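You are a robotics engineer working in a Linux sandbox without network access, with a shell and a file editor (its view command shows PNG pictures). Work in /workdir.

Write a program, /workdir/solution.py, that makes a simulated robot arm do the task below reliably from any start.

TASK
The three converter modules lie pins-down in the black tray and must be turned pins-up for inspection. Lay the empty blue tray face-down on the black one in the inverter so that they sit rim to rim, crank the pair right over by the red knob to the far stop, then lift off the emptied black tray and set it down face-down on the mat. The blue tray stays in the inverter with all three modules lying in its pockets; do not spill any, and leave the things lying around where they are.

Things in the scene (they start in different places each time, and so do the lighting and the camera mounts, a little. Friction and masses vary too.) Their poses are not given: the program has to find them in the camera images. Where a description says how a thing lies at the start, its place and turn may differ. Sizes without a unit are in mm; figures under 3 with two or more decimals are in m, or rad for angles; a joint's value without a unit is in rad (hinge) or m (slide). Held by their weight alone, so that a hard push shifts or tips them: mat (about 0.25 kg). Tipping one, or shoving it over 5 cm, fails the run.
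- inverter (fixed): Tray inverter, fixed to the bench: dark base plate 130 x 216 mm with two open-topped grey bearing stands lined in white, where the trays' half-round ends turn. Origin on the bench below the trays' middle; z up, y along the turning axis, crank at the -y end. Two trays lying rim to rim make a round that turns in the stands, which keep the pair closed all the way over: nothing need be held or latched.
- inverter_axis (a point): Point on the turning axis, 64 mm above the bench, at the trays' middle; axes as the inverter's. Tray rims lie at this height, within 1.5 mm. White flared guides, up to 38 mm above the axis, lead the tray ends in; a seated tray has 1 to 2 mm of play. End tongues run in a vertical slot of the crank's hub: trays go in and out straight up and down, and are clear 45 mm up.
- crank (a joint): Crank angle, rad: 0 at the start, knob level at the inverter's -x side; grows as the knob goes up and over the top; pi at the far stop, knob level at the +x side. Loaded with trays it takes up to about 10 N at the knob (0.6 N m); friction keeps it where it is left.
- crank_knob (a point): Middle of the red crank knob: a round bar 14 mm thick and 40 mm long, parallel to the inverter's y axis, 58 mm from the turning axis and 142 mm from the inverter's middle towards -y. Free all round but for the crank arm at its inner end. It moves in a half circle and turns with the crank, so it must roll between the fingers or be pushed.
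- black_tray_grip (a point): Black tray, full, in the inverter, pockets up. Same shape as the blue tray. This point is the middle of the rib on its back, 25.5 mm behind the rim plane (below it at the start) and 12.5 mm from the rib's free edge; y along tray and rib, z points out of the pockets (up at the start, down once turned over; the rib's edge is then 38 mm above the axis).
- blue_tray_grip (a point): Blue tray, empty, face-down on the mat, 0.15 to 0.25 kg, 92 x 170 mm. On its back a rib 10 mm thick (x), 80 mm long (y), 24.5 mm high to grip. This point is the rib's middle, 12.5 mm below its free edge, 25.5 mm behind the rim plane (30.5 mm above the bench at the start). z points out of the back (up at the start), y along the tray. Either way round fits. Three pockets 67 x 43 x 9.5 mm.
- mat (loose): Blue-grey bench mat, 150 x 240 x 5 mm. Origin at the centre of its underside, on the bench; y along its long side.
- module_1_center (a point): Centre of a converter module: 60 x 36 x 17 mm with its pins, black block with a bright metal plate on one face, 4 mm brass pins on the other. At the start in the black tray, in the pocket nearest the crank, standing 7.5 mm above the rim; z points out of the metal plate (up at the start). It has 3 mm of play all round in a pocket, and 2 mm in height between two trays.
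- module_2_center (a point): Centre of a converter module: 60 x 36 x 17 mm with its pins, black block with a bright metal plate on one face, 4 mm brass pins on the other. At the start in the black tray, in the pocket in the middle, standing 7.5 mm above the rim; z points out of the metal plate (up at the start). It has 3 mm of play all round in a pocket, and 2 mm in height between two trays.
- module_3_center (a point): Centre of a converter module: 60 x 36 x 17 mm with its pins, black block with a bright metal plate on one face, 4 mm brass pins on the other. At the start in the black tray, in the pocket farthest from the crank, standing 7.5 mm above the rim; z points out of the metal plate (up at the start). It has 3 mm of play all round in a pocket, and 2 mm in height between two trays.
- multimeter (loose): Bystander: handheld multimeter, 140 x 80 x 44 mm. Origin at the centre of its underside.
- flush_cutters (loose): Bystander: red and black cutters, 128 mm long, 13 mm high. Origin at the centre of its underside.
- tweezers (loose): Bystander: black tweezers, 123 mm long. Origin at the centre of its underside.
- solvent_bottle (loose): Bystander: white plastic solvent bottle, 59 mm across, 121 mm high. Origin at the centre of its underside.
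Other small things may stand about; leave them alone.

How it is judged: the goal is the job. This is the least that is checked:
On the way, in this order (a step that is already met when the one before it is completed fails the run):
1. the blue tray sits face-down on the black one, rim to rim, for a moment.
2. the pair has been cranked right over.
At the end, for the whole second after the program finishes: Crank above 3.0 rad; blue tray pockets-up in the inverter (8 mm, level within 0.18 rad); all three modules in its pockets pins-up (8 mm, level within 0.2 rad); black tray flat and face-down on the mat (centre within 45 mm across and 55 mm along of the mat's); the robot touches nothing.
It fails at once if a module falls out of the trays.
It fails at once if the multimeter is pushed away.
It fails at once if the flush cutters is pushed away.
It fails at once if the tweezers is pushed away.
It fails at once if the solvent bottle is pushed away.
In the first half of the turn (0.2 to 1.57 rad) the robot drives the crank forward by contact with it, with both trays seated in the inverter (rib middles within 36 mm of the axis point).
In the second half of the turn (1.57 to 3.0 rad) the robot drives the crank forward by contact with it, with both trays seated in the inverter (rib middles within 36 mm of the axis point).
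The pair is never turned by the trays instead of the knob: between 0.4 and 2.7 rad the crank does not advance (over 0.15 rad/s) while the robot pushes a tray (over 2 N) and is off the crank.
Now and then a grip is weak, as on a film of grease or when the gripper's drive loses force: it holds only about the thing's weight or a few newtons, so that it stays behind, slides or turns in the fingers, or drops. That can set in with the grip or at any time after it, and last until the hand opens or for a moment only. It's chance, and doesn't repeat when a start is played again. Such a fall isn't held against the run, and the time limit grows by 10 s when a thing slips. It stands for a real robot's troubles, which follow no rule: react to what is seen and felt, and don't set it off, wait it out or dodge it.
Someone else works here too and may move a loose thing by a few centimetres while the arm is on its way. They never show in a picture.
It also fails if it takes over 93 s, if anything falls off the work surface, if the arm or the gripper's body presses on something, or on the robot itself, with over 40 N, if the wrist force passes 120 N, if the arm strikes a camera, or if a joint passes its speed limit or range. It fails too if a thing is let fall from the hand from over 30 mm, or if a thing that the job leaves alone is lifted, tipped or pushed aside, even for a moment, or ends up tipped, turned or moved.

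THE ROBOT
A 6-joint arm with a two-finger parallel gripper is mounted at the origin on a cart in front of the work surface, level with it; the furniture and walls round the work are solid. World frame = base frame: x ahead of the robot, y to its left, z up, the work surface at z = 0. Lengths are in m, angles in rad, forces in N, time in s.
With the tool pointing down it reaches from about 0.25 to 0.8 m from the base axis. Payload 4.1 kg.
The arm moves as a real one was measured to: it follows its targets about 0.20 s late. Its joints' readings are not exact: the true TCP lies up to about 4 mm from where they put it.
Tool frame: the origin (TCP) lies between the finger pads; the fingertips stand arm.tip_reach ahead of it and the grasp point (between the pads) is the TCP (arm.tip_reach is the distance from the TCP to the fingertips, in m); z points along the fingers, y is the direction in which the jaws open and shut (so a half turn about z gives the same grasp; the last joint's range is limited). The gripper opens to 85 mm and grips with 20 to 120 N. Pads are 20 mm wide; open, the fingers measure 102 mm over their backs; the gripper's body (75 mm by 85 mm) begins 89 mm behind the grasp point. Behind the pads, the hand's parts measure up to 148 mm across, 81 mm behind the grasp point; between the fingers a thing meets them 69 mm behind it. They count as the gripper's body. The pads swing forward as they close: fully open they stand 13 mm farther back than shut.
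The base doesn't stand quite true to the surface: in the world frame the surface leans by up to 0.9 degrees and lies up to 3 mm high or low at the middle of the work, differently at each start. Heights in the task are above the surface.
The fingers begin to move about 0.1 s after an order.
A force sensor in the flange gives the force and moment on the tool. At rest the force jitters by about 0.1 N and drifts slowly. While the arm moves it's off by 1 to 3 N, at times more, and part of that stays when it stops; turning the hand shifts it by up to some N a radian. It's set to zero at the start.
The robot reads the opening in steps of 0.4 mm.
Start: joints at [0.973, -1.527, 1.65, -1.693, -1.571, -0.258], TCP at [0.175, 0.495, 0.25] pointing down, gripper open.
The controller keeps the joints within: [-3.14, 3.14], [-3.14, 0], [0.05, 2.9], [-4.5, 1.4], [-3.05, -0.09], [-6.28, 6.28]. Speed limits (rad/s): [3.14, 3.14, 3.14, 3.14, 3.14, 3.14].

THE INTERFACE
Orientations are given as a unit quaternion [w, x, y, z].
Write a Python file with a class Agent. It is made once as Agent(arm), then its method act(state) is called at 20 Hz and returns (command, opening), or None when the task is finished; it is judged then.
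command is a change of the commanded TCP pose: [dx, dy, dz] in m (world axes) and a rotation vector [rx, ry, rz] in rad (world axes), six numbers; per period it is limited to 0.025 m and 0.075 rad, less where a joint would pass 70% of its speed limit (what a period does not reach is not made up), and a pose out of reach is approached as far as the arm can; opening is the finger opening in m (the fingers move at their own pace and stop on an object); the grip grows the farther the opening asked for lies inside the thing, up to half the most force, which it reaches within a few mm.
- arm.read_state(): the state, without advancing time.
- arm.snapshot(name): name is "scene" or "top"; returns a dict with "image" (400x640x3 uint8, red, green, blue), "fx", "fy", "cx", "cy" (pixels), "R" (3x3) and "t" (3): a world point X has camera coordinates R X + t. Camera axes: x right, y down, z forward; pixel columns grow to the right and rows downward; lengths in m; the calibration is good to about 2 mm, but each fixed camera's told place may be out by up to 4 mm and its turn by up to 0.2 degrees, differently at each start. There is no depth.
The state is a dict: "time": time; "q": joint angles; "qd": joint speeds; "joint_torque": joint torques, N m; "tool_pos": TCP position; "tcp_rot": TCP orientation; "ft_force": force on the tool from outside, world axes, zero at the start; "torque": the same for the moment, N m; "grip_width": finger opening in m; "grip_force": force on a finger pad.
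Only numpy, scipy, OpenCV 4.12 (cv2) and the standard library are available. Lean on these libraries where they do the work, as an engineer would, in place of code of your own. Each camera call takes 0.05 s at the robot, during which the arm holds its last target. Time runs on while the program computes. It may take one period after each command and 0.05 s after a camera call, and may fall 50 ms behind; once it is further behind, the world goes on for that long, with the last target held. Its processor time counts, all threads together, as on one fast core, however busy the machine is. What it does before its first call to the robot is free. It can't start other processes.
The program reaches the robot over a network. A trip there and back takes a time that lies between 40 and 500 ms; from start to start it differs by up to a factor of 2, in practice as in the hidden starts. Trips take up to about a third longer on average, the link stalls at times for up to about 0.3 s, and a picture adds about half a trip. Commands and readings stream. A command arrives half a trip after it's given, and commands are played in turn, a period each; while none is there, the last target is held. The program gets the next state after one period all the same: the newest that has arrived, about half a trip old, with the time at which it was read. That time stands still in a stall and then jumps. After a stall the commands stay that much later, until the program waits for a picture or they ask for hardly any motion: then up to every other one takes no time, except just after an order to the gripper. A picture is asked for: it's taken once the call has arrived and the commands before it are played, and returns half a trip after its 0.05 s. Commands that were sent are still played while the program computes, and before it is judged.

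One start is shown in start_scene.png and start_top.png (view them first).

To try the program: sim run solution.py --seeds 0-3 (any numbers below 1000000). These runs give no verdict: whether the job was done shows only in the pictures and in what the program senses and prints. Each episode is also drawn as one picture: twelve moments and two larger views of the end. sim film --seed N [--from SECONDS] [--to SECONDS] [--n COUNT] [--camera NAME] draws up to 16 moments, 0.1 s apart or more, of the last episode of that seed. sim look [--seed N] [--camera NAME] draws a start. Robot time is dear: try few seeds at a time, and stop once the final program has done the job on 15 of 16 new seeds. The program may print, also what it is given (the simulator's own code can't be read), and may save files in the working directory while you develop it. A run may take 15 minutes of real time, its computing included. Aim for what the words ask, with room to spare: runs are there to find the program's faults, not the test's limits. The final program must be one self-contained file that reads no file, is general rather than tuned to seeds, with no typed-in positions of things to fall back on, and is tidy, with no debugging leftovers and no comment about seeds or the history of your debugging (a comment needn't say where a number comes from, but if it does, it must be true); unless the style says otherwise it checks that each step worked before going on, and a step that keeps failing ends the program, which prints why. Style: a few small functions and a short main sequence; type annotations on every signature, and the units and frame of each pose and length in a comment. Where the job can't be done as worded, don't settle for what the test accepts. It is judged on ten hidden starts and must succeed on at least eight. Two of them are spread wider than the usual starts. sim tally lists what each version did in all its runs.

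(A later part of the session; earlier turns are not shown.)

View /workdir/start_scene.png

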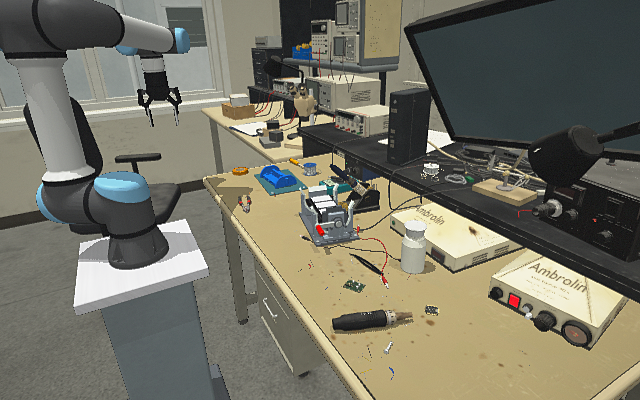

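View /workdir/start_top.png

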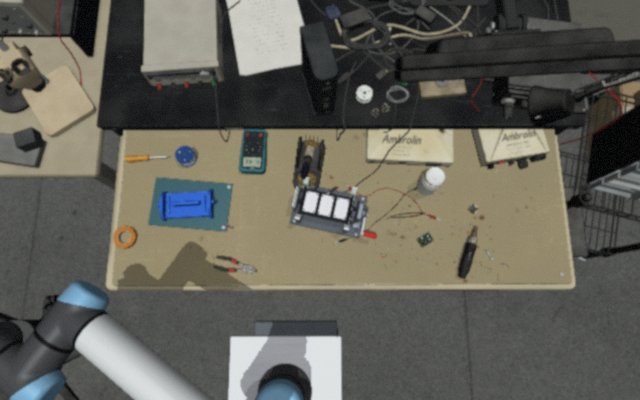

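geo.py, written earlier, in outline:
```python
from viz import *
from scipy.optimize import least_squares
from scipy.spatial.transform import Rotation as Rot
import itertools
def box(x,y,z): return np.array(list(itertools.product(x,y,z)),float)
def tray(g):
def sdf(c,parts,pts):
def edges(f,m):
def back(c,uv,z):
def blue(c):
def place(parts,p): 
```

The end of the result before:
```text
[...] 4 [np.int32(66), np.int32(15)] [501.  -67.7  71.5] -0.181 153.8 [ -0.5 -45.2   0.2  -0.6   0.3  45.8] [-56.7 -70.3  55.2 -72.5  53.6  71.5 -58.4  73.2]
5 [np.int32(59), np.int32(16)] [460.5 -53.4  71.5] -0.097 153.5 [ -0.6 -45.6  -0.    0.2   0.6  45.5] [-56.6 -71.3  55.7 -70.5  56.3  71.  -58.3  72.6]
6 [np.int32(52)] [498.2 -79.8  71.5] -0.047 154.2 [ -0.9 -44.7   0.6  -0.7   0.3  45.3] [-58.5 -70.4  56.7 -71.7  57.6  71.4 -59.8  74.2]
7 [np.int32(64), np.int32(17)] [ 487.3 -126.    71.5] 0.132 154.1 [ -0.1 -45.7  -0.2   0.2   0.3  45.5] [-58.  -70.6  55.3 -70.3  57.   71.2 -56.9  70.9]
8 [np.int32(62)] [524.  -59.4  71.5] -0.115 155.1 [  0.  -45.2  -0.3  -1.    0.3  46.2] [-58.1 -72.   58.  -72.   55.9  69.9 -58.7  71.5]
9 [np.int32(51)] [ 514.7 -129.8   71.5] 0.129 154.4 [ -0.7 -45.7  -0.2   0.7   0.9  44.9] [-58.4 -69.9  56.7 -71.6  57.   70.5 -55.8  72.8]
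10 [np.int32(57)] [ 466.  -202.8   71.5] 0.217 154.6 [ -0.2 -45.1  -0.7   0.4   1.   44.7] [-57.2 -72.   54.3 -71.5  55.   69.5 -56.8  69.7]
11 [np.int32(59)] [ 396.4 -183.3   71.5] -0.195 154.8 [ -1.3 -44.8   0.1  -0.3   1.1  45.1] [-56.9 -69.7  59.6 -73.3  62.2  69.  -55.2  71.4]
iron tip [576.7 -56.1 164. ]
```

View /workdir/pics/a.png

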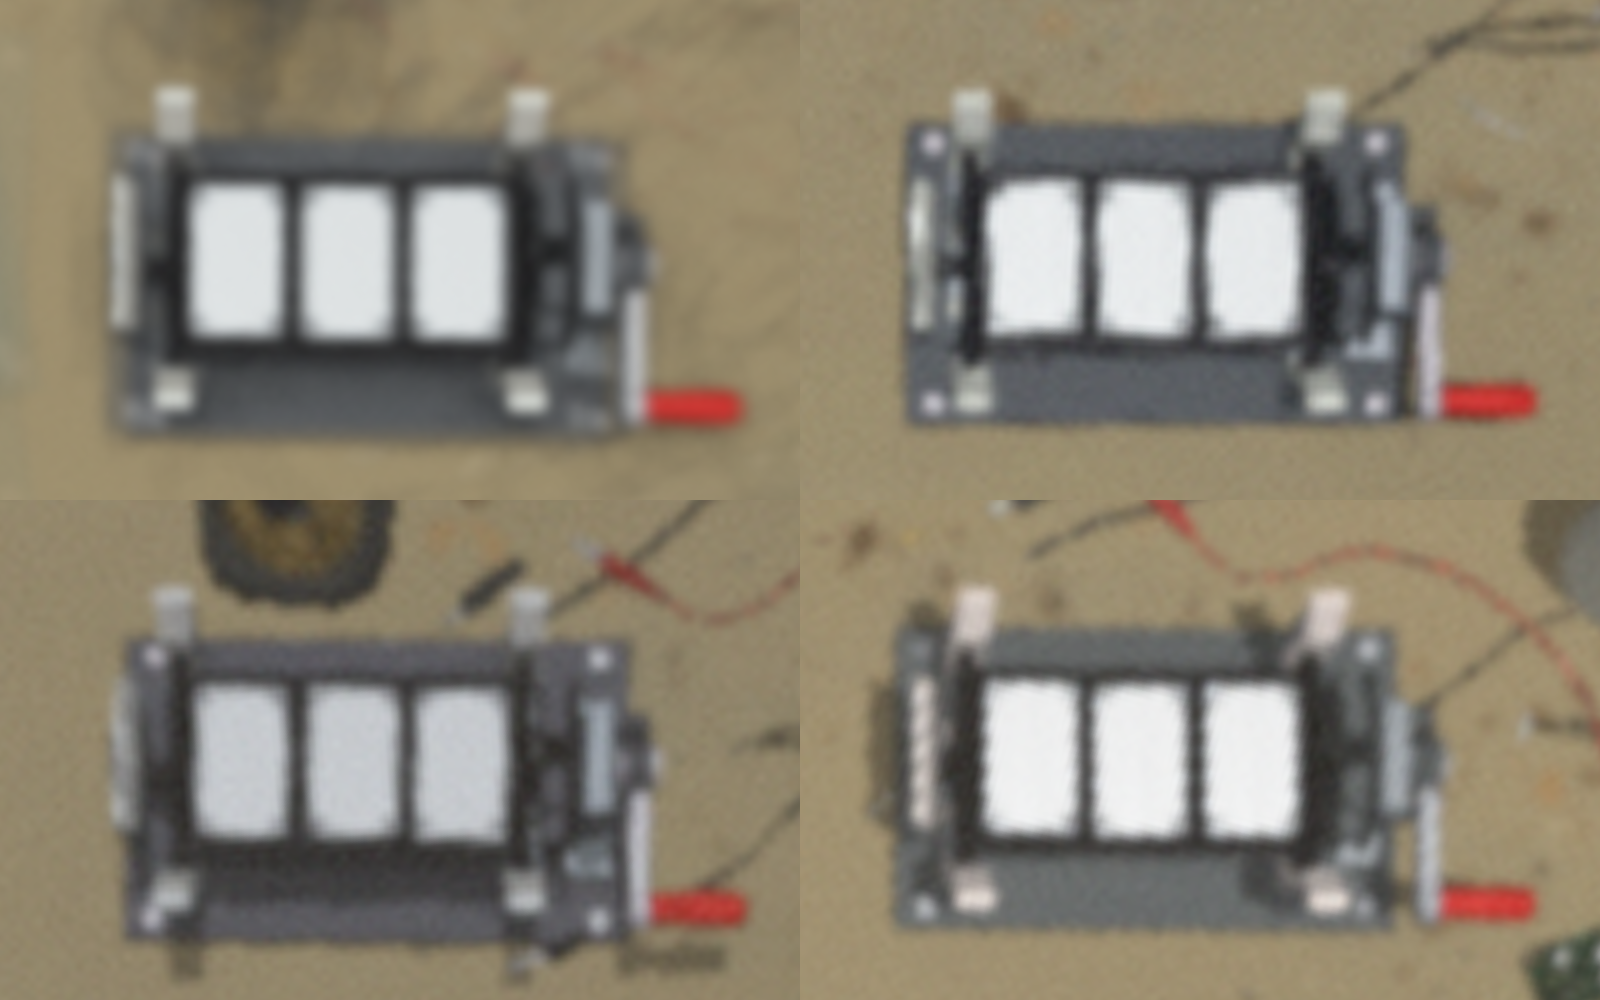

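```bash
cd /workdir; cat > geo3.py <<'E'
from geo import *
ims=[]
for i in (8,4,3):
  row=[]
  for n in ('top','scene'):
    c=load(i)[n][0]; X=np.array([.58,-.056,.164]); u,v=proj(c,X).astype(int)
    im=cv2.resize(c['image'][v-25:v+25,u-40:u+40],None,fx=9,fy=9,interpolation=cv2.INTER_CUBIC)
    im=(255*(im/255.)**.6).astype(np.uint8)
    for dx in (-.02,0,.02):
      cv2.circle(im,tuple(((proj(c,X+[dx,0,0])-[u-40,v-25]+.5)*9).astype(int)),3,(255,0,0),-1)
    row.append(im)
  ims.append(np.hstack(row))
cv2.imwrite('pics/a.png',np.vstack(ims)[...,::-1])
E
python3 geo3.py
```

View /workdir/pics/a.png

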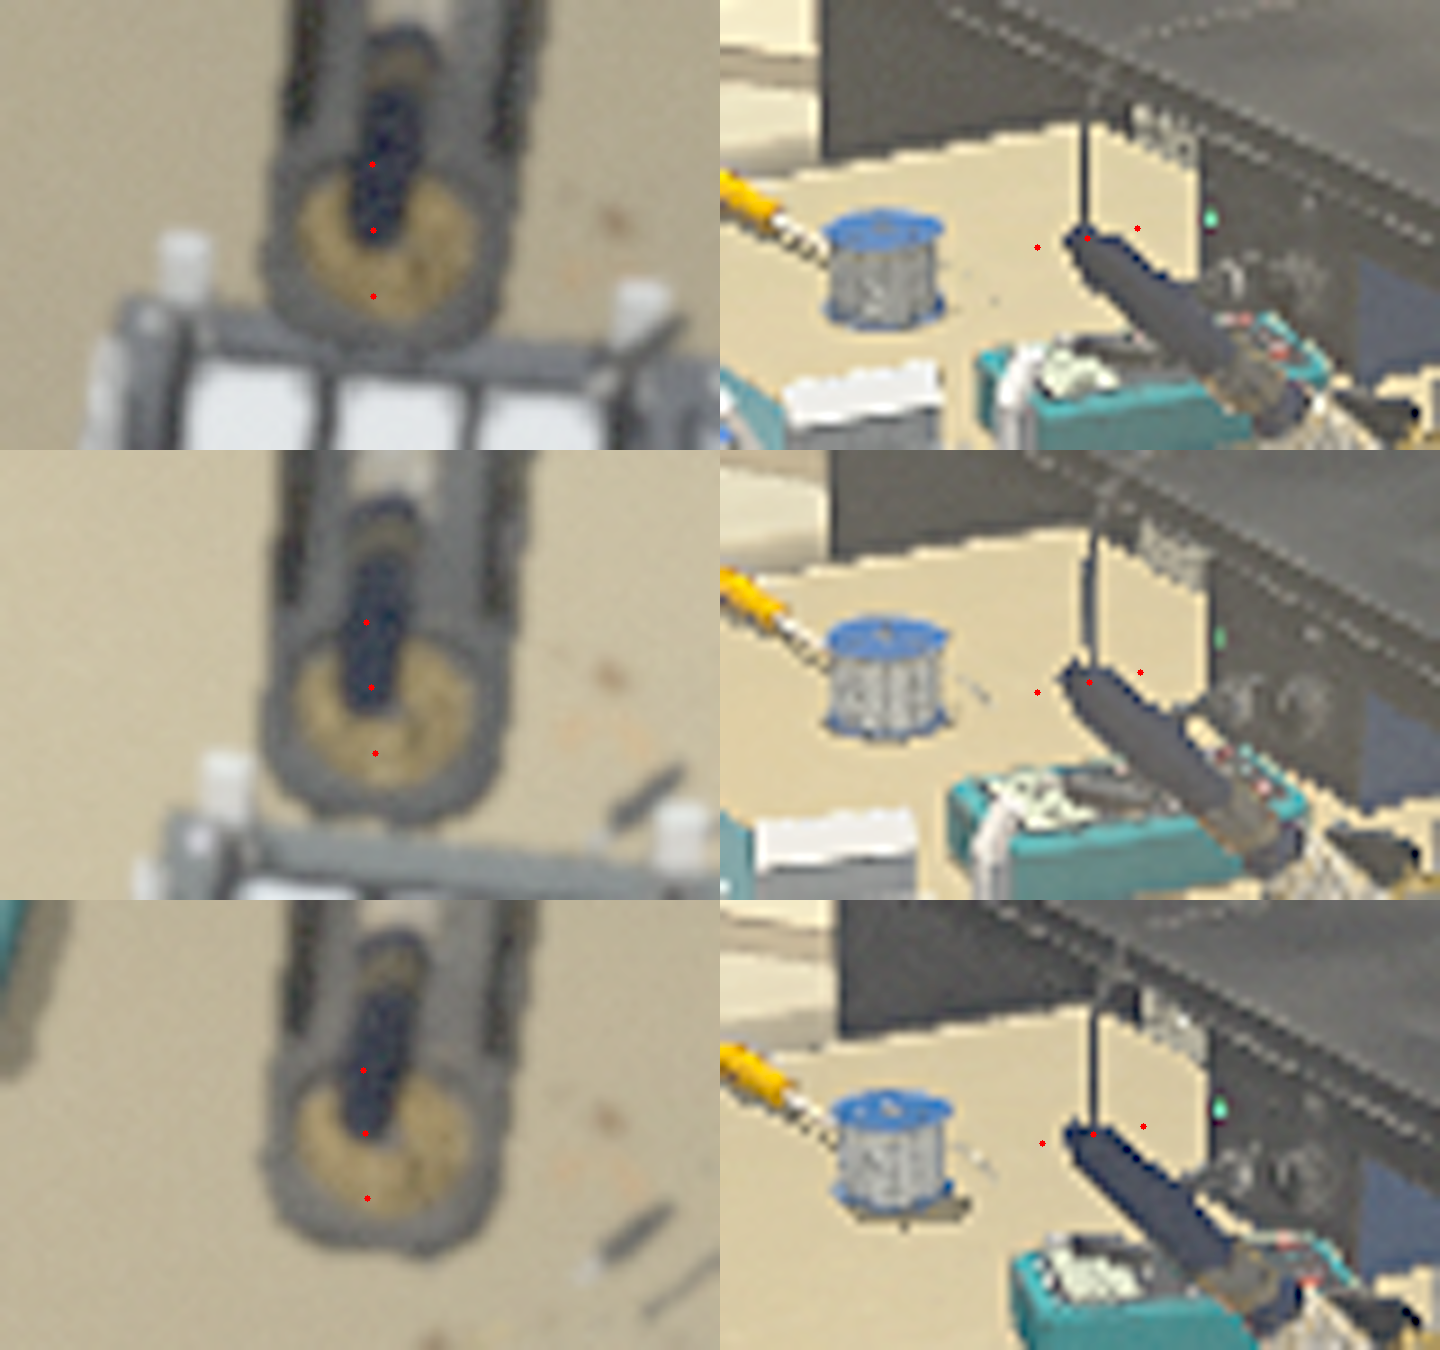

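```bash
cd /workdir; cat > logwrap.py <<'E'

import pickle as _pk, os as _os, time as _tm
_Base = Agent
class _Arm:
    def __init__(s, arm, log): s.a=arm; s.log=log; s.tip_reach=arm.tip_reach
    def read_state(s): return s.a.read_state()
    def snapshot(s, n):
        d=s.a.snapshot(n); s.log['pics'].append((n,s.a.read_state(),d)); return d
class Agent(_Base):
    def __init__(s, arm):
        s._log={'pics':[],'st':[]}; _os.makedirs('logs',exist_ok=True)
        s._fn='logs/r%03d.pkl'%len(_os.listdir('logs')); open(s._fn,'wb').close(); print('LOG',s._fn)
        s._f=open(s._fn,'ab'); s._np=0
        super().__init__(_Arm(arm,s._log))
    def act(s, st):
        r=None
        try:
            r=super().act(st)
        finally:
            for p in s._log['pics'][s._np:]: _pk.dump(('pic',p),s._f)
            s._np=len(s._log['pics'])
            _pk.dump(('st',(st,r)),s._f); s._f.flush()
        return r
E
cat > proto.py <<'E'
import numpy as np, cv2, itertools
from scipy.spatial.transform import Rotation as Rot
DOWN=Rot.from_matrix([[0,1,0],[1,0,0],[0,0,-1]])
def rz(a): return Rot.from_rotvec([0,0,a])
class Agent:
    def __init__(s,arm):
        s.arm=arm; s.st=arm.read_state(); s.p=s.st['tool_pos'].copy(); s.r=Rot.from_quat(s.st['tcp_rot'],scalar_first=True); s.o=0.036; s.g=s.main()
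    def act(s,st):
        s.st=st; return next(s.g,None)
    def step(s,p,r=None):
        r=s.r if r is None else r
        c=np.r_[p-s.p,(r*s.r.inv()).as_rotvec()]; s.p=np.array(p); s.r=r
        yield c,s.o
    def wait(s,t):
        for _ in range(int(t*20)): yield from s.step(s.p)
    def move(s,p,r=None,T=1):
        r=s.r if r is None else r; p0=s.p;r0=s.r;w=(r*r0.inv()).as_rotvec();n=int(T*20)
        for i in range(1,n+1):
            u=i/n;u=u*u*(3-2*u); yield from s.step(p0+(p-p0)*u,Rot.from_rotvec(w*u)*r0)
    def snap(s):
        s.arm.snapshot('top');s.arm.snapshot('scene')
    def touch(s,v,d,lim):
        f0=s.st['ft_force'].copy()
        for i in range(int(d/v*20)):
            if np.linalg.norm(s.st['ft_force']-f0)>lim: break
            yield from s.step(s.p-[0,0,v/20])
        yield from s.wait(.8); print('touch',s.st['time'],s.p,s.st['tool_pos'],s.st['ft_force']-f0)
    def main(s):
        s.snap()
        T=np.array([.5021,.2412,0]);ty=.0182;I=np.array([.5156,-.1088,0]);iy=.200;Z=np.array([0,0,1.])
        yield from s.move(T+.12*Z,rz(ty)*DOWN,2); yield from s.wait(.5); s.snap()
        yield from s.move(T+.05*Z); yield from s.wait(.5); s.snap()
        yield from s.touch(.01,.03,3)
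        zt=s.st['tool_pos'][2]
        yield from s.move(T+(zt+.005)*Z,T=.4); yield from s.wait(.4)
        s.o=0; yield from s.wait(1); s.snap()
        yield from s.move(T+(zt+.125)*Z,T=1.2); yield from s.wait(.5); s.snap()
        yield from s.move(I+(zt+.125)*Z,rz(iy)*DOWN,T=2); yield from s.wait(.5); s.snap()
        yield from s.move(I+(zt+.110)*Z,T=.6); yield from s.wait(.5); s.snap()
        yield from s.touch(.01,.06,4); s.snap()
E
cat > run.sh <<'E'
#!/bin/bash
cat $1 logwrap.py > dbg.py; sim run dbg.py --seeds $2 $3
E
chmod +x run.sh; cat > lg.py <<'E'
import pickle,numpy as np,cv2,sys
def rd(n):
    f=open('logs/r%03d.pkl'%n,'rb');P=[];S=[]
    while True:
        try:k,v=pickle.load(f)
        except Exception:break
        (P if k=='pic' else S).append(v)
    return P,S
def table(n,t0,t1,k=1):
    P,S=rd(n);c=S[0][0]['tool_pos'].copy();np.set_printoptions(precision=1,suppress=True,linewidth=200,floatmode='fixed')
    for i,(s,r) in enumerate(S):
        if r is None:break
        c=c+r[0][:3]
        if t0<=s['time']<=t1 and i%k==0: print('%.2f'%s['time'],c*1000,s['tool_pos']*1000,s['ft_force'],s['torque']*10,'o%.1f w%.1f g%.0f'%(r[1]*1000,s['grip_width']*1000,s['grip_force']))
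def pics(n,idx=None,cols=4,z=2):
    P,S=rd(n);ims=[]
    for j,(nm,s,d) in enumerate(P):
        if idx is not None and j not in idx: continue
        im=d['image'][120:300,130:420] if nm=='top' else d['image'][100:280,170:460]
        im=cv2.resize(im,None,fx=z,fy=z,interpolation=cv2.INTER_CUBIC); cv2.putText(im,'%d t%.1f'%(j,s['time']),(5,20),0,.7,(255,255,0),2); ims.append(im)
    while len(ims)%cols: ims.append(0*ims[0])
    cv2.imwrite('pics/a.png',np.vstack([np.hstack(ims[i:i+cols]) for i in range(0,len(ims),cols)])[...,::-1])
E
./run.sh proto.py 0; python3 -c "
from lg import *
pics(0,z=1.7);table(0,4.5,10);table(0,16,30,2)"
```

View /workdir/pics/a.png

```text
seed 0: ran (24.47 s)
  peaks (forces smoothed over 0.04 s; joint_speed as a share of its limit): {'wrist_N': 35.2, 'joint_speed': 0.27}
  printed:
    LOG logs/r000.pkl
    touch 7.1667 [0.5021 0.2412 0.038 ] [0.50388929 0.24151585 0.04059164] [-7.1598884  -2.27959752 34.5269342 ]
    touch 22.7167 [ 0.5156     -0.1088      0.09059164] [ 0.51569111 -0.10880898  0.09076387] [-0.70485743  0.98622406  3.08804846]
seed 0 drawn, picture: /workdir/pics/film_13_0.png
1 run
4.51 [502.1 241.2  50.0] [502.0 241.2  52.3] [-3.9 -0.2 -0.1] [0.0 1.5 0.1] o36.0 w35.9 g0
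4.56 [502.1 241.2  50.0] [502.0 241.2  51.4] [-3.7  0.4 -0.0] [0.0 1.5 0.1] o36.0 w35.9 g0
4.61 [502.1 241.2  50.0] [502.1 241.2  50.9] [-4.3  0.2  0.3] [0.1 1.5 0.1] o36.0 w35.9 g0
4.66 [502.1 241.2  50.0] [502.1 241.2  50.5] [-4.1 -0.1  0.4] [-0.1  1.4  0.1] o36.0 w35.9 g0
4.71 [502.1 241.2  50.0] [502.1 241.2  50.3] [-4.2 -0.0  0.3] [0.1 1.5 0.0] o36.0 w35.9 g0
4.76 [502.1 241.2  49.5] [502.1 241.2  50.2] [-4.1  0.0 -0.1] [-0.1  1.5  0.1] o36.0 w35.9 g0
5.22 [502.1 241.2  49.0] [502.1 241.2  50.0] [-4.2 -0.1  0.4] [-0.0  1.4  0.1] o36.0 w35.9 g0
5.27 [502.1 241.2  48.5] [502.1 241.2  50.0] [-4.0 -0.0  0.3] [0.1 1.4 0.1] o36.0 w35.9 g0
5.32 [502.1 241.2  48.0] [502.1 241.2  50.0] [-4.5 -0.1  0.3] [0.1 1.5 0.1] o36.0 w35.9 g0
5.37 [502.1 241.2  47.5] [502.1 241.2  50.0] [-3.8  0.0  0.4] [0.1 1.5 0.1] o36.0 w35.9 g0
5.42 [502.1 241.2  47.0] [502.1 241.2  49.8] [-4.2  0.2  0.0] [0.1 1.6 0.1] o36.0 w35.9 g0
5.47 [502.1 241.2  46.5] [502.1 241.2  49.5] [-4.2  0.1  0.3] [-0.0  1.5  0.1] o36.0 w35.9 g0
5.52 [502.1 241.2  46.0] [502.1 241.2  49.2] [-4.4 -0.3  0.4] [-0.0  1.5  0.1] o36.0 w35.9 g0
5.57 [502.1 241.2  45.5] [502.1 241.2  48.8] [-4.3 -0.3  0.3] [0.2 1.5 0.2] o36.0 w35.9 g0
5.62 [502.1 241.2  45.0] [502.1 241.2  48.3] [-4.4  0.2  0.6] [0.0 1.6 0.1] o36.0 w35.9 g0
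5.67 [502.1 241.2  44.5] [502.1 241.2  47.9] [-4.0 -0.0  0.6] [-0.0  1.5  0.2] o36.0 w35.9 g0
5.72 [502.1 241.2  44.0] [502.1 241.2  47.4] [-4.0  0.1 -0.2] [0.1 1.3 0.0] o36.0 w35.9 g0
5.77 [502.1 241.2  43.5] [502.1 241.2  46.9] [-3.9 -0.1 -0.1] [0.1 1.5 0.1] o36.0 w35.9 g0
5.82 [502.1 241.2  43.0] [502.1 241.2  46.4] [-3.8  0.3  0.2] [0.2 1.5 0.1] o36.0 w35.9 g0
5.87 [502.1 241.2  42.5] [502.1 241.2  46.0] [-4.0  0.1  0.4] [0.1 1.5 0.0] o36.0 w35.9 g0
5.92 [502.1 241.2  42.0] [502.1 241.2  45.5] [-3.6  0.1  0.2] [0.0 1.4 0.0] o36.0 w35.9 g0
5.97 [502.1 241.2  41.5] [502.1 241.2  45.0] [-3.9 -0.3  0.5] [0.0 1.4 0.1] o36.0 w35.9 g0
6.02 [502.1 241.2  41.0] [502.1 241.2  44.5] [-4.1  0.4  0.1] [0.0 1.5 0.1] o36.0 w35.9 g0
6.07 [502.1 241.2  40.5] [502.1 241.2  44.0] [-3.9  0.3  0.5] [0.1 1.4 0.1] o36.0 w35.9 g0
6.12 [502.1 241.2  40.0] [502.1 241.2  43.5] [-4.0  0.3 -0.1] [0.1 1.5 0.0] o36.0 w35.9 g0
6.17 [502.1 241.2  39.5] [502.1 241.2  43.0] [-4.4  0.3  0.3] [0.1 1.5 0.2] o36.0 w35.9 g0
6.22 [502.1 241.2  39.0] [502.1 241.2  42.5] [-4.0 -0.2  0.1] [0.0 1.4 0.1] o36.0 w35.9 g0
6.27 [502.1 241.2  38.5] [502.1 241.2  42.0] [-4.0 -0.3 -0.1] [0.0 1.4 0.2] o36.0 w35.9 g0
6.32 [502.1 241.2  38.0] [502.1 241.2  41.5] [-4.0 -0.0 -0.0] [0.1 1.3 0.1] o36.0 w35.9 g0
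6.37 [502.1 241.2  38.0] [502.3 241.2  41.2] [-6.1 -0.7  9.2] [-1.9  5.8  0.0] o36.0 w35.9 g5
6.42 [502.1 241.2  38.0] [502.6 241.3  41.1] [-7.2 -0.8 13.8] [-2.9  7.8  0.0] o36.0 w35.9 g7
6.47 [502.1 241.2  38.0] [502.8 241.3  41.0] [-8.4 -1.3 19.3] [-3.9  9.6 -0.1] o36.0 w35.9 g9
6.52 [502.1 241.2  38.0] [503.1 241.4  40.9] [-9.2 -1.9 23.9] [-4.9 11.4 -0.1] o36.0 w35.9 g12
6.57 [502.1 241.2  38.0] [503.4 241.4  40.8] [-10.1  -2.4  27.8] [-5.6 12.9 -0.0] o36.0 w35.9 g14
6.62 [502.1 241.2  38.0] [503.5 241.4  40.7] [-10.4  -1.7  30.7] [-6.0 13.7 -0.0] o36.0 w35.9 g15
6.67 [502.1 241.2  38.0] [503.7 241.5  40.7] [-10.7  -2.4  32.0] [-6.3 14.2 -0.1] o36.0 w35.9 g16
6.72 [502.1 241.2  38.0] [503.8 241.5  40.6] [-11.2  -2.5  33.1] [-6.5 14.5 -0.1] o36.0 w35.9 g17
6.77 [502.1 241.2  38.0] [503.8 241.5  40.6] [-11.0  -2.5  33.6] [-6.7 14.8 -0.1] o36.0 w35.9 g17
6.82 [502.1 241.2  38.0] [503.8 241.5  40.6] [-11.0  -2.2  33.7] [-6.7 14.7 -0.0] o36.0 w35.9 g17
6.87 [502.1 241.2  38.0] [503.9 241.5  40.6] [-11.3  -2.3  34.0] [-6.7 15.0 -0.1] o36.0 w35.9 g17
6.92 [502.1 241.2  38.0] [503.9 241.5  40.6] [-11.4  -2.4  34.1] [-6.8 14.9 -0.1] o36.0 w35.9 g17
6.97 [502.1 241.2  38.0] [503.9 241.5  40.6] [-11.6  -2.4  34.2] [-6.8 15.0 -0.1] o36.0 w35.9 g17
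7.02 [502.1 241.2  38.0] [503.9 241.5  40.6] [-11.3  -2.2  34.3] [-6.8 15.0 -0.0] o36.0 w35.9 g17
7.07 [502.1 241.2  38.0] [503.9 241.5  40.6] [-11.2  -2.3  34.4] [-6.8 15.1 -0.1] o36.0 w35.9 g17
7.12 [502.1 241.2  38.0] [503.9 241.5  40.6] [-11.2  -2.4  34.4] [-6.8 15.0 -0.0] o36.0 w35.9 g17
7.17 [502.1 241.2  38.3] [503.9 241.5  40.6] [-11.3  -2.3  34.5] [-6.8 15.1 -0.1] o36.0 w35.9 g17
7.22 [502.1 241.2  39.2] [503.9 241.5  40.6] [-11.5  -2.4  34.3] [-6.8 15.1 -0.0] o36.0 w35.9 g17
7.27 [502.1 241.2  40.4] [503.9 241.5  40.6] [-11.8  -2.3  34.3] [-6.8 15.1 -0.2] o36.0 w35.9 g17
7.32 [502.1 241.2  41.8] [503.9 241.5  40.6] [-11.4  -2.4  34.4] [-6.9 15.1 -0.2] o36.0 w35.9 g17
7.37 [502.1 241.2  43.2] [503.9 241.5  40.6] [-11.3  -1.9  33.7] [-6.6 14.6 -0.1] o36.0 w35.9 g17
7.42 [502.1 241.2  44.4] [503.8 241.5  40.7] [-10.4  -1.8  30.6] [-5.6 12.3 -0.0] o36.0 w35.9 g15
7.47 [502.1 241.2  45.3] [503.7 241.5  40.8] [-7.7 -1.3 24.4] [-3.3  6.7  0.1] o36.0 w35.9 g12
7.52 [502.1 241.2  45.6] [503.5 241.5  41.0] [-3.4  0.3 14.0] [ 0.8 -3.6  0.4] o36.0 w35.9 g7
7.57 [502.1 241.2  45.6] [503.1 241.4  41.2] [-2.6  0.8  4.7] [ 1.6 -3.4  0.3] o36.0 w35.9 g2
7.62 [502.1 241.2  45.6] [502.5 241.3  41.5] [-4.1  0.4 -0.4] [0.1 1.6 0.0] o36.0 w35.9 g0
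7.67 [502.1 241.2  45.6] [502.2 241.2  42.2] [-3.9  0.4 -1.0] [0.2 1.4 0.0] o36.0 w35.9 g0
7.72 [502.1 241.2  45.6] [502.1 241.2  43.2] [-3.5  0.5 -0.3] [ 0.1  1.4 -0.0] o36.0 w35.9 g0
7.77 [502.1 241.2  45.6] [502.1 241.2  44.0] [-3.7  0.3 -0.3] [0.1 1.3 0.0] o36.0 w35.9 g0
7.82 [502.1 241.2  45.6] [502.1 241.2  44.6] [-3.7  0.6 -0.4] [0.1 1.3 0.0] o36.0 w35.9 g0
7.87 [502.1 241.2  45.6] [502.1 241.2  45.0] [-3.8  0.2 -0.3] [0.1 1.3 0.1] o36.0 w35.9 g0
7.92 [502.1 241.2  45.6] [502.1 241.2  45.2] [-3.9  0.8 -0.3] [0.1 1.3 0.1] o36.0 w35.9 g0
7.97 [502.1 241.2  45.6] [502.1 241.2  45.4] [-3.9  0.1 -0.5] [0.1 1.3 0.1] o0.0 w35.9 g0
8.02 [502.1 241.2  45.6] [502.1 241.2  45.5] [-3.8  0.0 -0.1] [ 0.1  1.3 -0.0] o0.0 w35.9 g0
8.07 [502.1 241.2  45.6] [502.1 241.2  45.5] [-3.9  0.3 -0.3] [0.1 1.3 0.0] o0.0 w35.9 g0
8.12 [502.1 241.2  45.6] [502.1 241.2  45.5] [-3.9  0.4 -0.3] [0.1 1.3 0.1] o0.0 w35.9 g0
8.17 [502.1 241.2  45.6] [502.1 241.2  45.6] [-3.9  0.3 -0.3] [0.1 1.4 0.1] o0.0 w35.9 g0
8.22 [502.1 241.2  45.6] [502.1 241.2  45.6] [-3.9  0.1 -0.2] [0.1 1.3 0.1] o0.0 w31.4 g0
8.27 [502.1 241.2  45.6] [502.1 241.2  45.6] [-3.8  0.6 -0.4] [0.1 1.3 0.1] o0.0 w23.9 g0
8.32 [502.1 241.2  45.6] [502.1 241.2  45.6] [-3.6  0.6 -0.4] [0.1 1.2 0.1] o0.0 w16.5 g0
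8.37 [502.1 241.2  45.6] [502.1 241.2  45.6] [-3.7  0.2 -0.6] [0.0 1.3 0.1] o0.0 w9.0 g0
8.42 [502.1 241.2  45.6] [502.1 241.2  45.6] [-3.6  0.4 -0.4] [0.1 1.4 0.2] o0.0 w1.5 g0
8.47 [502.1 241.2  45.6] [502.1 241.2  45.6] [-3.9  0.3 -0.2] [0.1 1.3 0.1] o0.0 w0.0 g0
8.52 [502.1 241.2  45.6] [502.1 241.2  45.6] [-3.9  0.2 -0.6] [0.1 1.4 0.1] o0.0 w0.0 g0
8.57 [502.1 241.2  45.6] [502.1 241.2  45.6] [-3.7  0.4 -0.3] [0.1 1.2 0.1] o0.0 w0.0 g0
8.62 [502.1 241.2  45.6] [502.1 241.2  45.6] [-4.0 -0.1 -0.2] [0.1 1.3 0.1] o0.0 w0.0 g0
8.67 [502.1 241.2  45.6] [502.1 241.2  45.6] [-3.8 -0.0 -0.4] [0.1 1.3 0.1] o0.0 w0.0 g0
8.72 [502.1 241.2  45.6] [502.1 241.2  45.6] [-3.7  0.2 -0.3] [0.1 1.3 0.1] o0.0 w0.0 g0
8.77 [502.1 241.2  45.6] [502.1 241.2  45.6] [-3.8  0.3 -0.5] [0.1 1.4 0.0] o0.0 w0.0 g0
8.82 [502.1 241.2  45.6] [502.1 241.2  45.6] [-4.1  0.4 -0.7] [0.2 1.3 0.1] o0.0 w0.0 g0
8.87 [502.1 241.2  45.6] [502.1 241.2  45.6] [-3.8  0.3 -0.5] [0.0 1.4 0.0] o0.0 w0.0 g0
8.92 [502.1 241.2  45.6] [502.1 241.2  45.6] [-3.9  0.1 -0.4] [0.1 1.3 0.0] o0.0 w0.0 g0
8.97 [502.1 241.2  46.2] [502.1 241.2  45.6] [-3.9  0.2 -0.3] [0.1 1.3 0.1] o0.0 w0.0 g0
9.43 [502.1 241.2  48.0] [502.1 241.2  45.6] [-3.6 -0.0 -0.3] [ 0.1  1.3 -0.0] o0.0 w0.0 g0
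9.48 [502.1 241.2  50.7] [502.1 241.2  45.6] [-3.6  0.2 -0.4] [0.1 1.3 0.1] o0.0 w0.0 g0
9.53 [502.1 241.2  54.5] [502.1 241.2  45.6] [-3.5  0.1 -0.6] [0.1 1.3 0.1] o0.0 w0.0 g0
9.58 [502.1 241.2  59.0] [502.1 241.2  45.6] [-3.8  0.1 -0.4] [0.1 1.4 0.1] o0.0 w0.0 g0
9.63 [502.1 241.2  64.3] [502.0 241.2  45.9] [-3.6  0.3 -0.6] [0.1 1.3 0.1] o0.0 w0.0 g0
9.68 [502.1 241.2  70.3] [502.0 241.2  46.7] [-3.7 -0.1 -0.7] [-0.0  1.3  0.1] o0.0 w0.0 g0
9.73 [502.1 241.2  76.7] [502.0 241.2  48.1] [-4.0  0.1 -0.9] [-0.0  1.5  0.1] o0.0 w0.0 g0
9.78 [502.1 241.2  83.6] [502.0 241.2  50.2] [-4.1 -0.1 -0.9] [-0.0  1.5  0.2] o0.0 w0.0 g0
9.83 [502.1 241.2  90.7] [502.0 241.2  53.0] [-3.9  0.1 -0.5] [0.0 1.3 0.1] o0.0 w0.0 g0
9.88 [502.1 241.2  98.1] [502.0 241.2  56.6] [-4.2 -0.3 -1.1] [-0.0  1.4  0.1] o0.0 w0.0 g0
9.93 [502.1 241.2 105.6] [502.1 241.2  61.0] [-4.7  0.4 -1.1] [0.0 1.5 0.2] o0.0 w0.0 g0
9.98 [502.1 241.2 113.1] [502.1 241.2  66.0] [-4.6  0.5 -1.2] [-0.1  1.4  0.1] o0.0 w0.0 g0
16.02 [ 515.6 -108.8  149.1] [ 515.6 -108.8  150.6] [-6.0 -0.5  0.1] [-0.2  2.2  0.1] o0.0 w0.0 g0
16.12 [ 515.6 -108.8  148.1] [ 515.6 -108.8  150.6] [-6.0 -0.6  0.0] [-0.3  2.1  0.0] o0.0 w0.0 g0
16.22 [ 515.6 -108.8  147.1] [ 515.6 -108.8  150.1] [-6.1 -0.6  0.3] [-0.1  2.2  0.1] o0.0 w0.0 g0
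16.32 [ 515.6 -108.8  146.1] [ 515.6 -108.8  149.4] [-6.3 -0.4  0.2] [-0.1  2.2  0.1] o0.0 w0.0 g0
16.42 [ 515.6 -108.8  145.1] [ 515.6 -108.8  148.5] [-6.2 -1.0  0.2] [-0.1  2.3  0.0] o0.0 w0.0 g0
16.52 [ 515.6 -108.8  144.1] [ 515.6 -108.8  147.5] [-6.1 -0.2  0.4] [-0.1  2.2  0.1] o0.0 w0.0 g0
16.62 [ 515.6 -108.8  143.1] [ 515.6 -108.8  146.5] [-6.0 -0.5  0.2] [-0.0  2.2  0.2] o0.0 w0.0 g0
16.72 [ 515.6 -108.8  142.1] [ 515.6 -108.8  145.5] [-6.1  0.2  0.2] [-0.0  2.1  0.1] o0.0 w0.0 g0
16.82 [ 515.6 -108.8  141.1] [ 515.6 -108.8  144.5] [-5.7 -0.2 -0.1] [-0.1  2.2  0.1] o0.0 w0.0 g0
16.92 [ 515.6 -108.8  140.1] [ 515.6 -108.8  143.5] [-5.9 -0.5  0.1] [-0.1  2.0  0.1] o0.0 w0.0 g0
17.02 [ 515.6 -108.8  139.1] [ 515.6 -108.8  142.5] [-5.8 -0.4  0.1] [-0.1  2.2  0.1] o0.0 w0.0 g0
17.12 [ 515.6 -108.8  138.1] [ 515.6 -108.8  141.5] [-5.8 -0.3  0.5] [-0.1  2.2  0.1] o0.0 w0.0 g0
17.22 [ 515.6 -108.8  137.1] [ 515.6 -108.8  140.6] [-5.9 -0.4 -0.0] [-0.1  2.1  0.1] o0.0 w0.0 g0
17.32 [ 515.6 -108.8  136.1] [ 515.6 -108.8  139.6] [-5.8 -0.7 -0.0] [-0.1  2.2  0.1] o0.0 w0.0 g0
17.42 [ 515.6 -108.8  135.1] [ 515.6 -108.8  138.6] [-6.1 -0.8 -0.4] [-0.2  2.1  0.2] o0.0 w0.0 g0
17.52 [ 515.6 -108.8  134.1] [ 515.6 -108.8  137.6] [-6.2 -0.6 -0.1] [-0.2  2.2  0.1] o0.0 w0.0 g0
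17.62 [ 515.6 -108.8  133.1] [ 515.6 -108.8  136.6] [-6.1 -0.6 -0.4] [-0.2  2.2  0.2] o0.0 w0.0 g0
17.72 [ 515.6 -108.8  132.1] [ 515.6 -108.8  135.6] [-6.7  0.2 -0.3] [-0.1  2.2  0.1] o0.0 w0.0 g0
17.82 [ 515.6 -108.8  131.1] [ 515.6 -108.8  134.6] [-6.4 -0.5  0.2] [-0.0  2.1  0.0] o0.0 w0.0 g0
17.92 [ 515.6 -108.8  130.1] [ 515.6 -108.8  133.6] [-6.1 -0.1  0.1] [-0.1  2.1  0.1] o0.0 w0.0 g0
18.02 [ 515.6 -108.8  129.1] [ 515.6 -108.8  132.6] [-6.4 -0.3 -0.2] [-0.1  2.2  0.1] o0.0 w0.0 g0
18.12 [ 515.6 -108.8  128.1] [ 515.6 -108.8  131.6] [-5.6 -0.1  0.2] [-0.0  2.1  0.1] o0.0 w0.0 g0
18.22 [ 515.6 -108.8  127.1] [ 515.6 -108.8  130.6] [-6.0 -0.7  0.1] [-0.0  2.2  0.1] o0.0 w0.0 g0
18.32 [ 515.6 -108.8  126.1] [ 515.6 -108.8  129.6] [-5.8 -0.9  0.1] [-0.2  2.1  0.2] o0.0 w0.0 g0
18.42 [ 515.6 -108.8  125.1] [ 515.6 -108.8  128.6] [-6.0 -0.6  0.1] [-0.1  2.2  0.2] o0.0 w0.0 g0
18.52 [ 515.6 -108.8  124.1] [ 515.6 -108.8  127.6] [-5.9 -0.7  0.3] [-0.1  2.2  0.1] o0.0 w0.0 g0
18.62 [ 515.6 -108.8  123.1] [ 515.6 -108.8  126.6] [-6.2 -0.5  0.5] [-0.1  2.2  0.1] o0.0 w0.0 g0
18.72 [ 515.6 -108.8  122.1] [ 515.6 -108.8  125.6] [-6.1 -0.4  0.3] [-0.1  2.2  0.1] o0.0 w0.0 g0
18.82 [ 515.6 -108.8  121.1] [ 515.6 -108.8  124.6] [-6.2  0.1  0.1] [-0.2  2.2  0.1] o0.0 w0.0 g0
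18.92 [ 515.6 -108.8  120.1] [ 515.6 -108.8  123.6] [-5.9 -0.4 -0.1] [-0.1  2.1  0.0] o0.0 w0.0 g0
19.02 [ 515.6 -108.8  119.1] [ 515.6 -108.8  122.6] [-5.8 -1.0 -0.0] [-0.2  2.2  0.1] o0.0 w0.0 g0
19.12 [ 515.6 -108.8  118.1] [ 515.6 -108.8  121.6] [-5.7 -0.4  0.4] [0.1 2.1 0.1] o0.0 w0.0 g0
19.22 [ 515.6 -108.8  117.1] [ 515.6 -108.8  120.6] [-5.9 -0.0  0.2] [-0.0  2.2  0.1] o0.0 w0.0 g0
19.32 [ 515.6 -108.8  116.1] [ 515.6 -108.8  119.6] [-6.0 -0.4 -0.2] [-0.0  2.2  0.1] o0.0 w0.0 g0
19.42 [ 515.6 -108.8  115.1] [ 515.6 -108.8  118.6] [-6.0 -0.6  0.3] [-0.1  2.2  0.1] o0.0 w0.0 g0
19.52 [ 515.6 -108.8  114.1] [ 515.6 -108.8  117.6] [-5.9 -0.3  0.4] [-0.1  2.2  0.0] o0.0 w0.0 g0
19.62 [ 515.6 -108.8  113.1] [ 515.6 -108.8  116.6] [-5.6 -0.1  0.4] [0.0 2.0 0.1] o0.0 w0.0 g0
19.72 [ 515.6 -108.8  112.1] [ 515.6 -108.8  115.6] [-6.1 -0.3  0.7] [-0.0  2.1  0.0] o0.0 w0.0 g0
19.82 [ 515.6 -108.8  111.1] [ 515.6 -108.8  114.6] [-6.1 -0.6  0.6] [-0.0  2.2  0.1] o0.0 w0.0 g0
19.92 [ 515.6 -108.8  110.1] [ 515.6 -108.8  113.6] [-5.8 -0.5  0.3] [-0.1  2.1  0.0] o0.0 w0.0 g0
20.02 [ 515.6 -108.8  109.1] [ 515.6 -108.8  112.6] [-5.9 -0.1  0.0] [-0.0  2.2 -0.0] o0.0 w0.0 g0
20.12 [ 515.6 -108.8  108.1] [ 515.6 -108.8  111.6] [-6.2 -0.2  0.5] [-0.0  2.1  0.1] o0.0 w0.0 g0
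20.22 [ 515.6 -108.8  107.1] [ 515.6 -108.8  110.6] [-6.2 -0.4  0.4] [-0.0  2.2  0.1] o0.0 w0.0 g0
20.32 [ 515.6 -108.8  106.1] [ 515.6 -108.8  109.6] [-5.8 -0.5  0.4] [-0.0  2.2  0.1] o0.0 w0.0 g0
20.42 [ 515.6 -108.8  105.1] [ 515.6 -108.8  108.6] [-5.9 -0.5  0.3] [-0.1  2.2  0.1] o0.0 w0.0 g0
20.52 [ 515.6 -108.8  104.1] [ 515.6 -108.8  107.6] [-6.0 -0.6  0.2] [-0.0  2.0  0.1] o0.0 w0.0 g0
20.62 [ 515.6 -108.8  103.1] [ 515.6 -108.8  106.6] [-5.6 -0.3 -0.1] [-0.0  2.1  0.1] o0.0 w0.0 g0
20.72 [ 515.6 -108.8  102.1] [ 515.6 -108.8  105.6] [-5.8 -0.4  0.1] [-0.0  2.0  0.1] o0.0 w0.0 g0
20.82 [ 515.6 -108.8  101.1] [ 515.6 -108.8  104.6] [-5.8 -0.4  0.2] [-0.1  2.2  0.1] o0.0 w0.0 g0
20.92 [ 515.6 -108.8  100.1] [ 515.6 -108.8  103.6] [-6.5 -0.2 -0.0] [-0.1  2.1  0.1] o0.0 w0.0 g0
21.02 [ 515.6 -108.8   99.1] [ 515.6 -108.8  102.6] [-6.3 -0.2  0.4] [0.0 2.1 0.0] o0.0 w0.0 g0
21.12 [ 515.6 -108.8   98.1] [ 515.6 -108.8  101.6] [-6.1 -0.0 -0.1] [-0.0  2.2  0.1] o0.0 w0.0 g0
21.22 [ 515.6 -108.8   97.1] [ 515.6 -108.8  100.6] [-5.5 -0.6  0.6] [0.0 2.2 0.0] o0.0 w0.0 g0
21.32 [ 515.6 -108.8   96.1] [ 515.6 -108.8   99.6] [-6.2  0.1 -0.4] [0.0 2.2 0.0] o0.0 w0.0 g0
21.42 [ 515.6 -108.8   95.1] [ 515.6 -108.8   98.6] [-6.1  0.0  0.4] [-0.0  2.2  0.1] o0.0 w0.0 g0
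21.52 [ 515.6 -108.8   94.1] [ 515.6 -108.8   97.6] [-6.1 -0.3  0.5] [0.1 2.1 0.0] o0.0 w0.0 g0
21.62 [ 515.6 -108.8   93.1] [ 515.6 -108.8   96.6] [-5.9 -0.1 -0.1] [0.0 2.0 0.1] o0.0 w0.0 g0
21.72 [ 515.6 -108.8   92.1] [ 515.6 -108.8   95.6] [-5.5 -0.2  0.1] [-0.1  2.1  0.1] o0.0 w0.0 g0
21.82 [ 515.6 -108.8   91.1] [ 515.6 -108.8   94.6] [-5.6 -0.0  0.2] [0.0 2.2 0.1] o0.0 w0.0 g0
21.92 [ 515.6 -108.8   90.6] [ 515.6 -108.8   93.6] [-6.0 -0.3  0.7] [-0.1  2.1  0.1] o0.0 w0.0 g0
22.02 [ 515.6 -108.8   90.6] [ 515.6 -108.8   92.6] [-5.8 -0.3  0.1] [-0.0  2.2  0.1] o0.0 w0.0 g0
22.12 [ 515.6 -108.8   90.6] [ 515.6 -108.8   91.6] [-5.8 -0.6  0.2] [0.0 2.1 0.1] o0.0 w0.0 g0
22.22 [ 515.6 -108.8   90.6] [ 515.6 -108.8   91.0] [-5.9 -0.4  0.2] [0.0 2.1 0.1] o0.0 w0.0 g0
22.32 [ 515.6 -108.8   90.6] [ 515.6 -108.8   90.8] [-6.4  0.2  2.1] [1.1 3.1 0.1] o0.0 w0.0 g1
22.42 [ 515.6 -108.8   90.6] [ 515.7 -108.8   90.8] [-6.5  0.1  2.7] [1.6 3.7 0.1] o0.0 w0.0 g1
22.52 [ 515.6 -108.8   90.6] [ 515.7 -108.8   90.8] [-6.7  0.6  2.8] [1.6 3.9 0.1] o0.0 w0.0 g1
22.62 [ 515.6 -108.8   90.6] [ 515.7 -108.8   90.8] [-6.4  0.2  2.8] [1.4 3.7 0.2] o0.0 w0.0 g1
```

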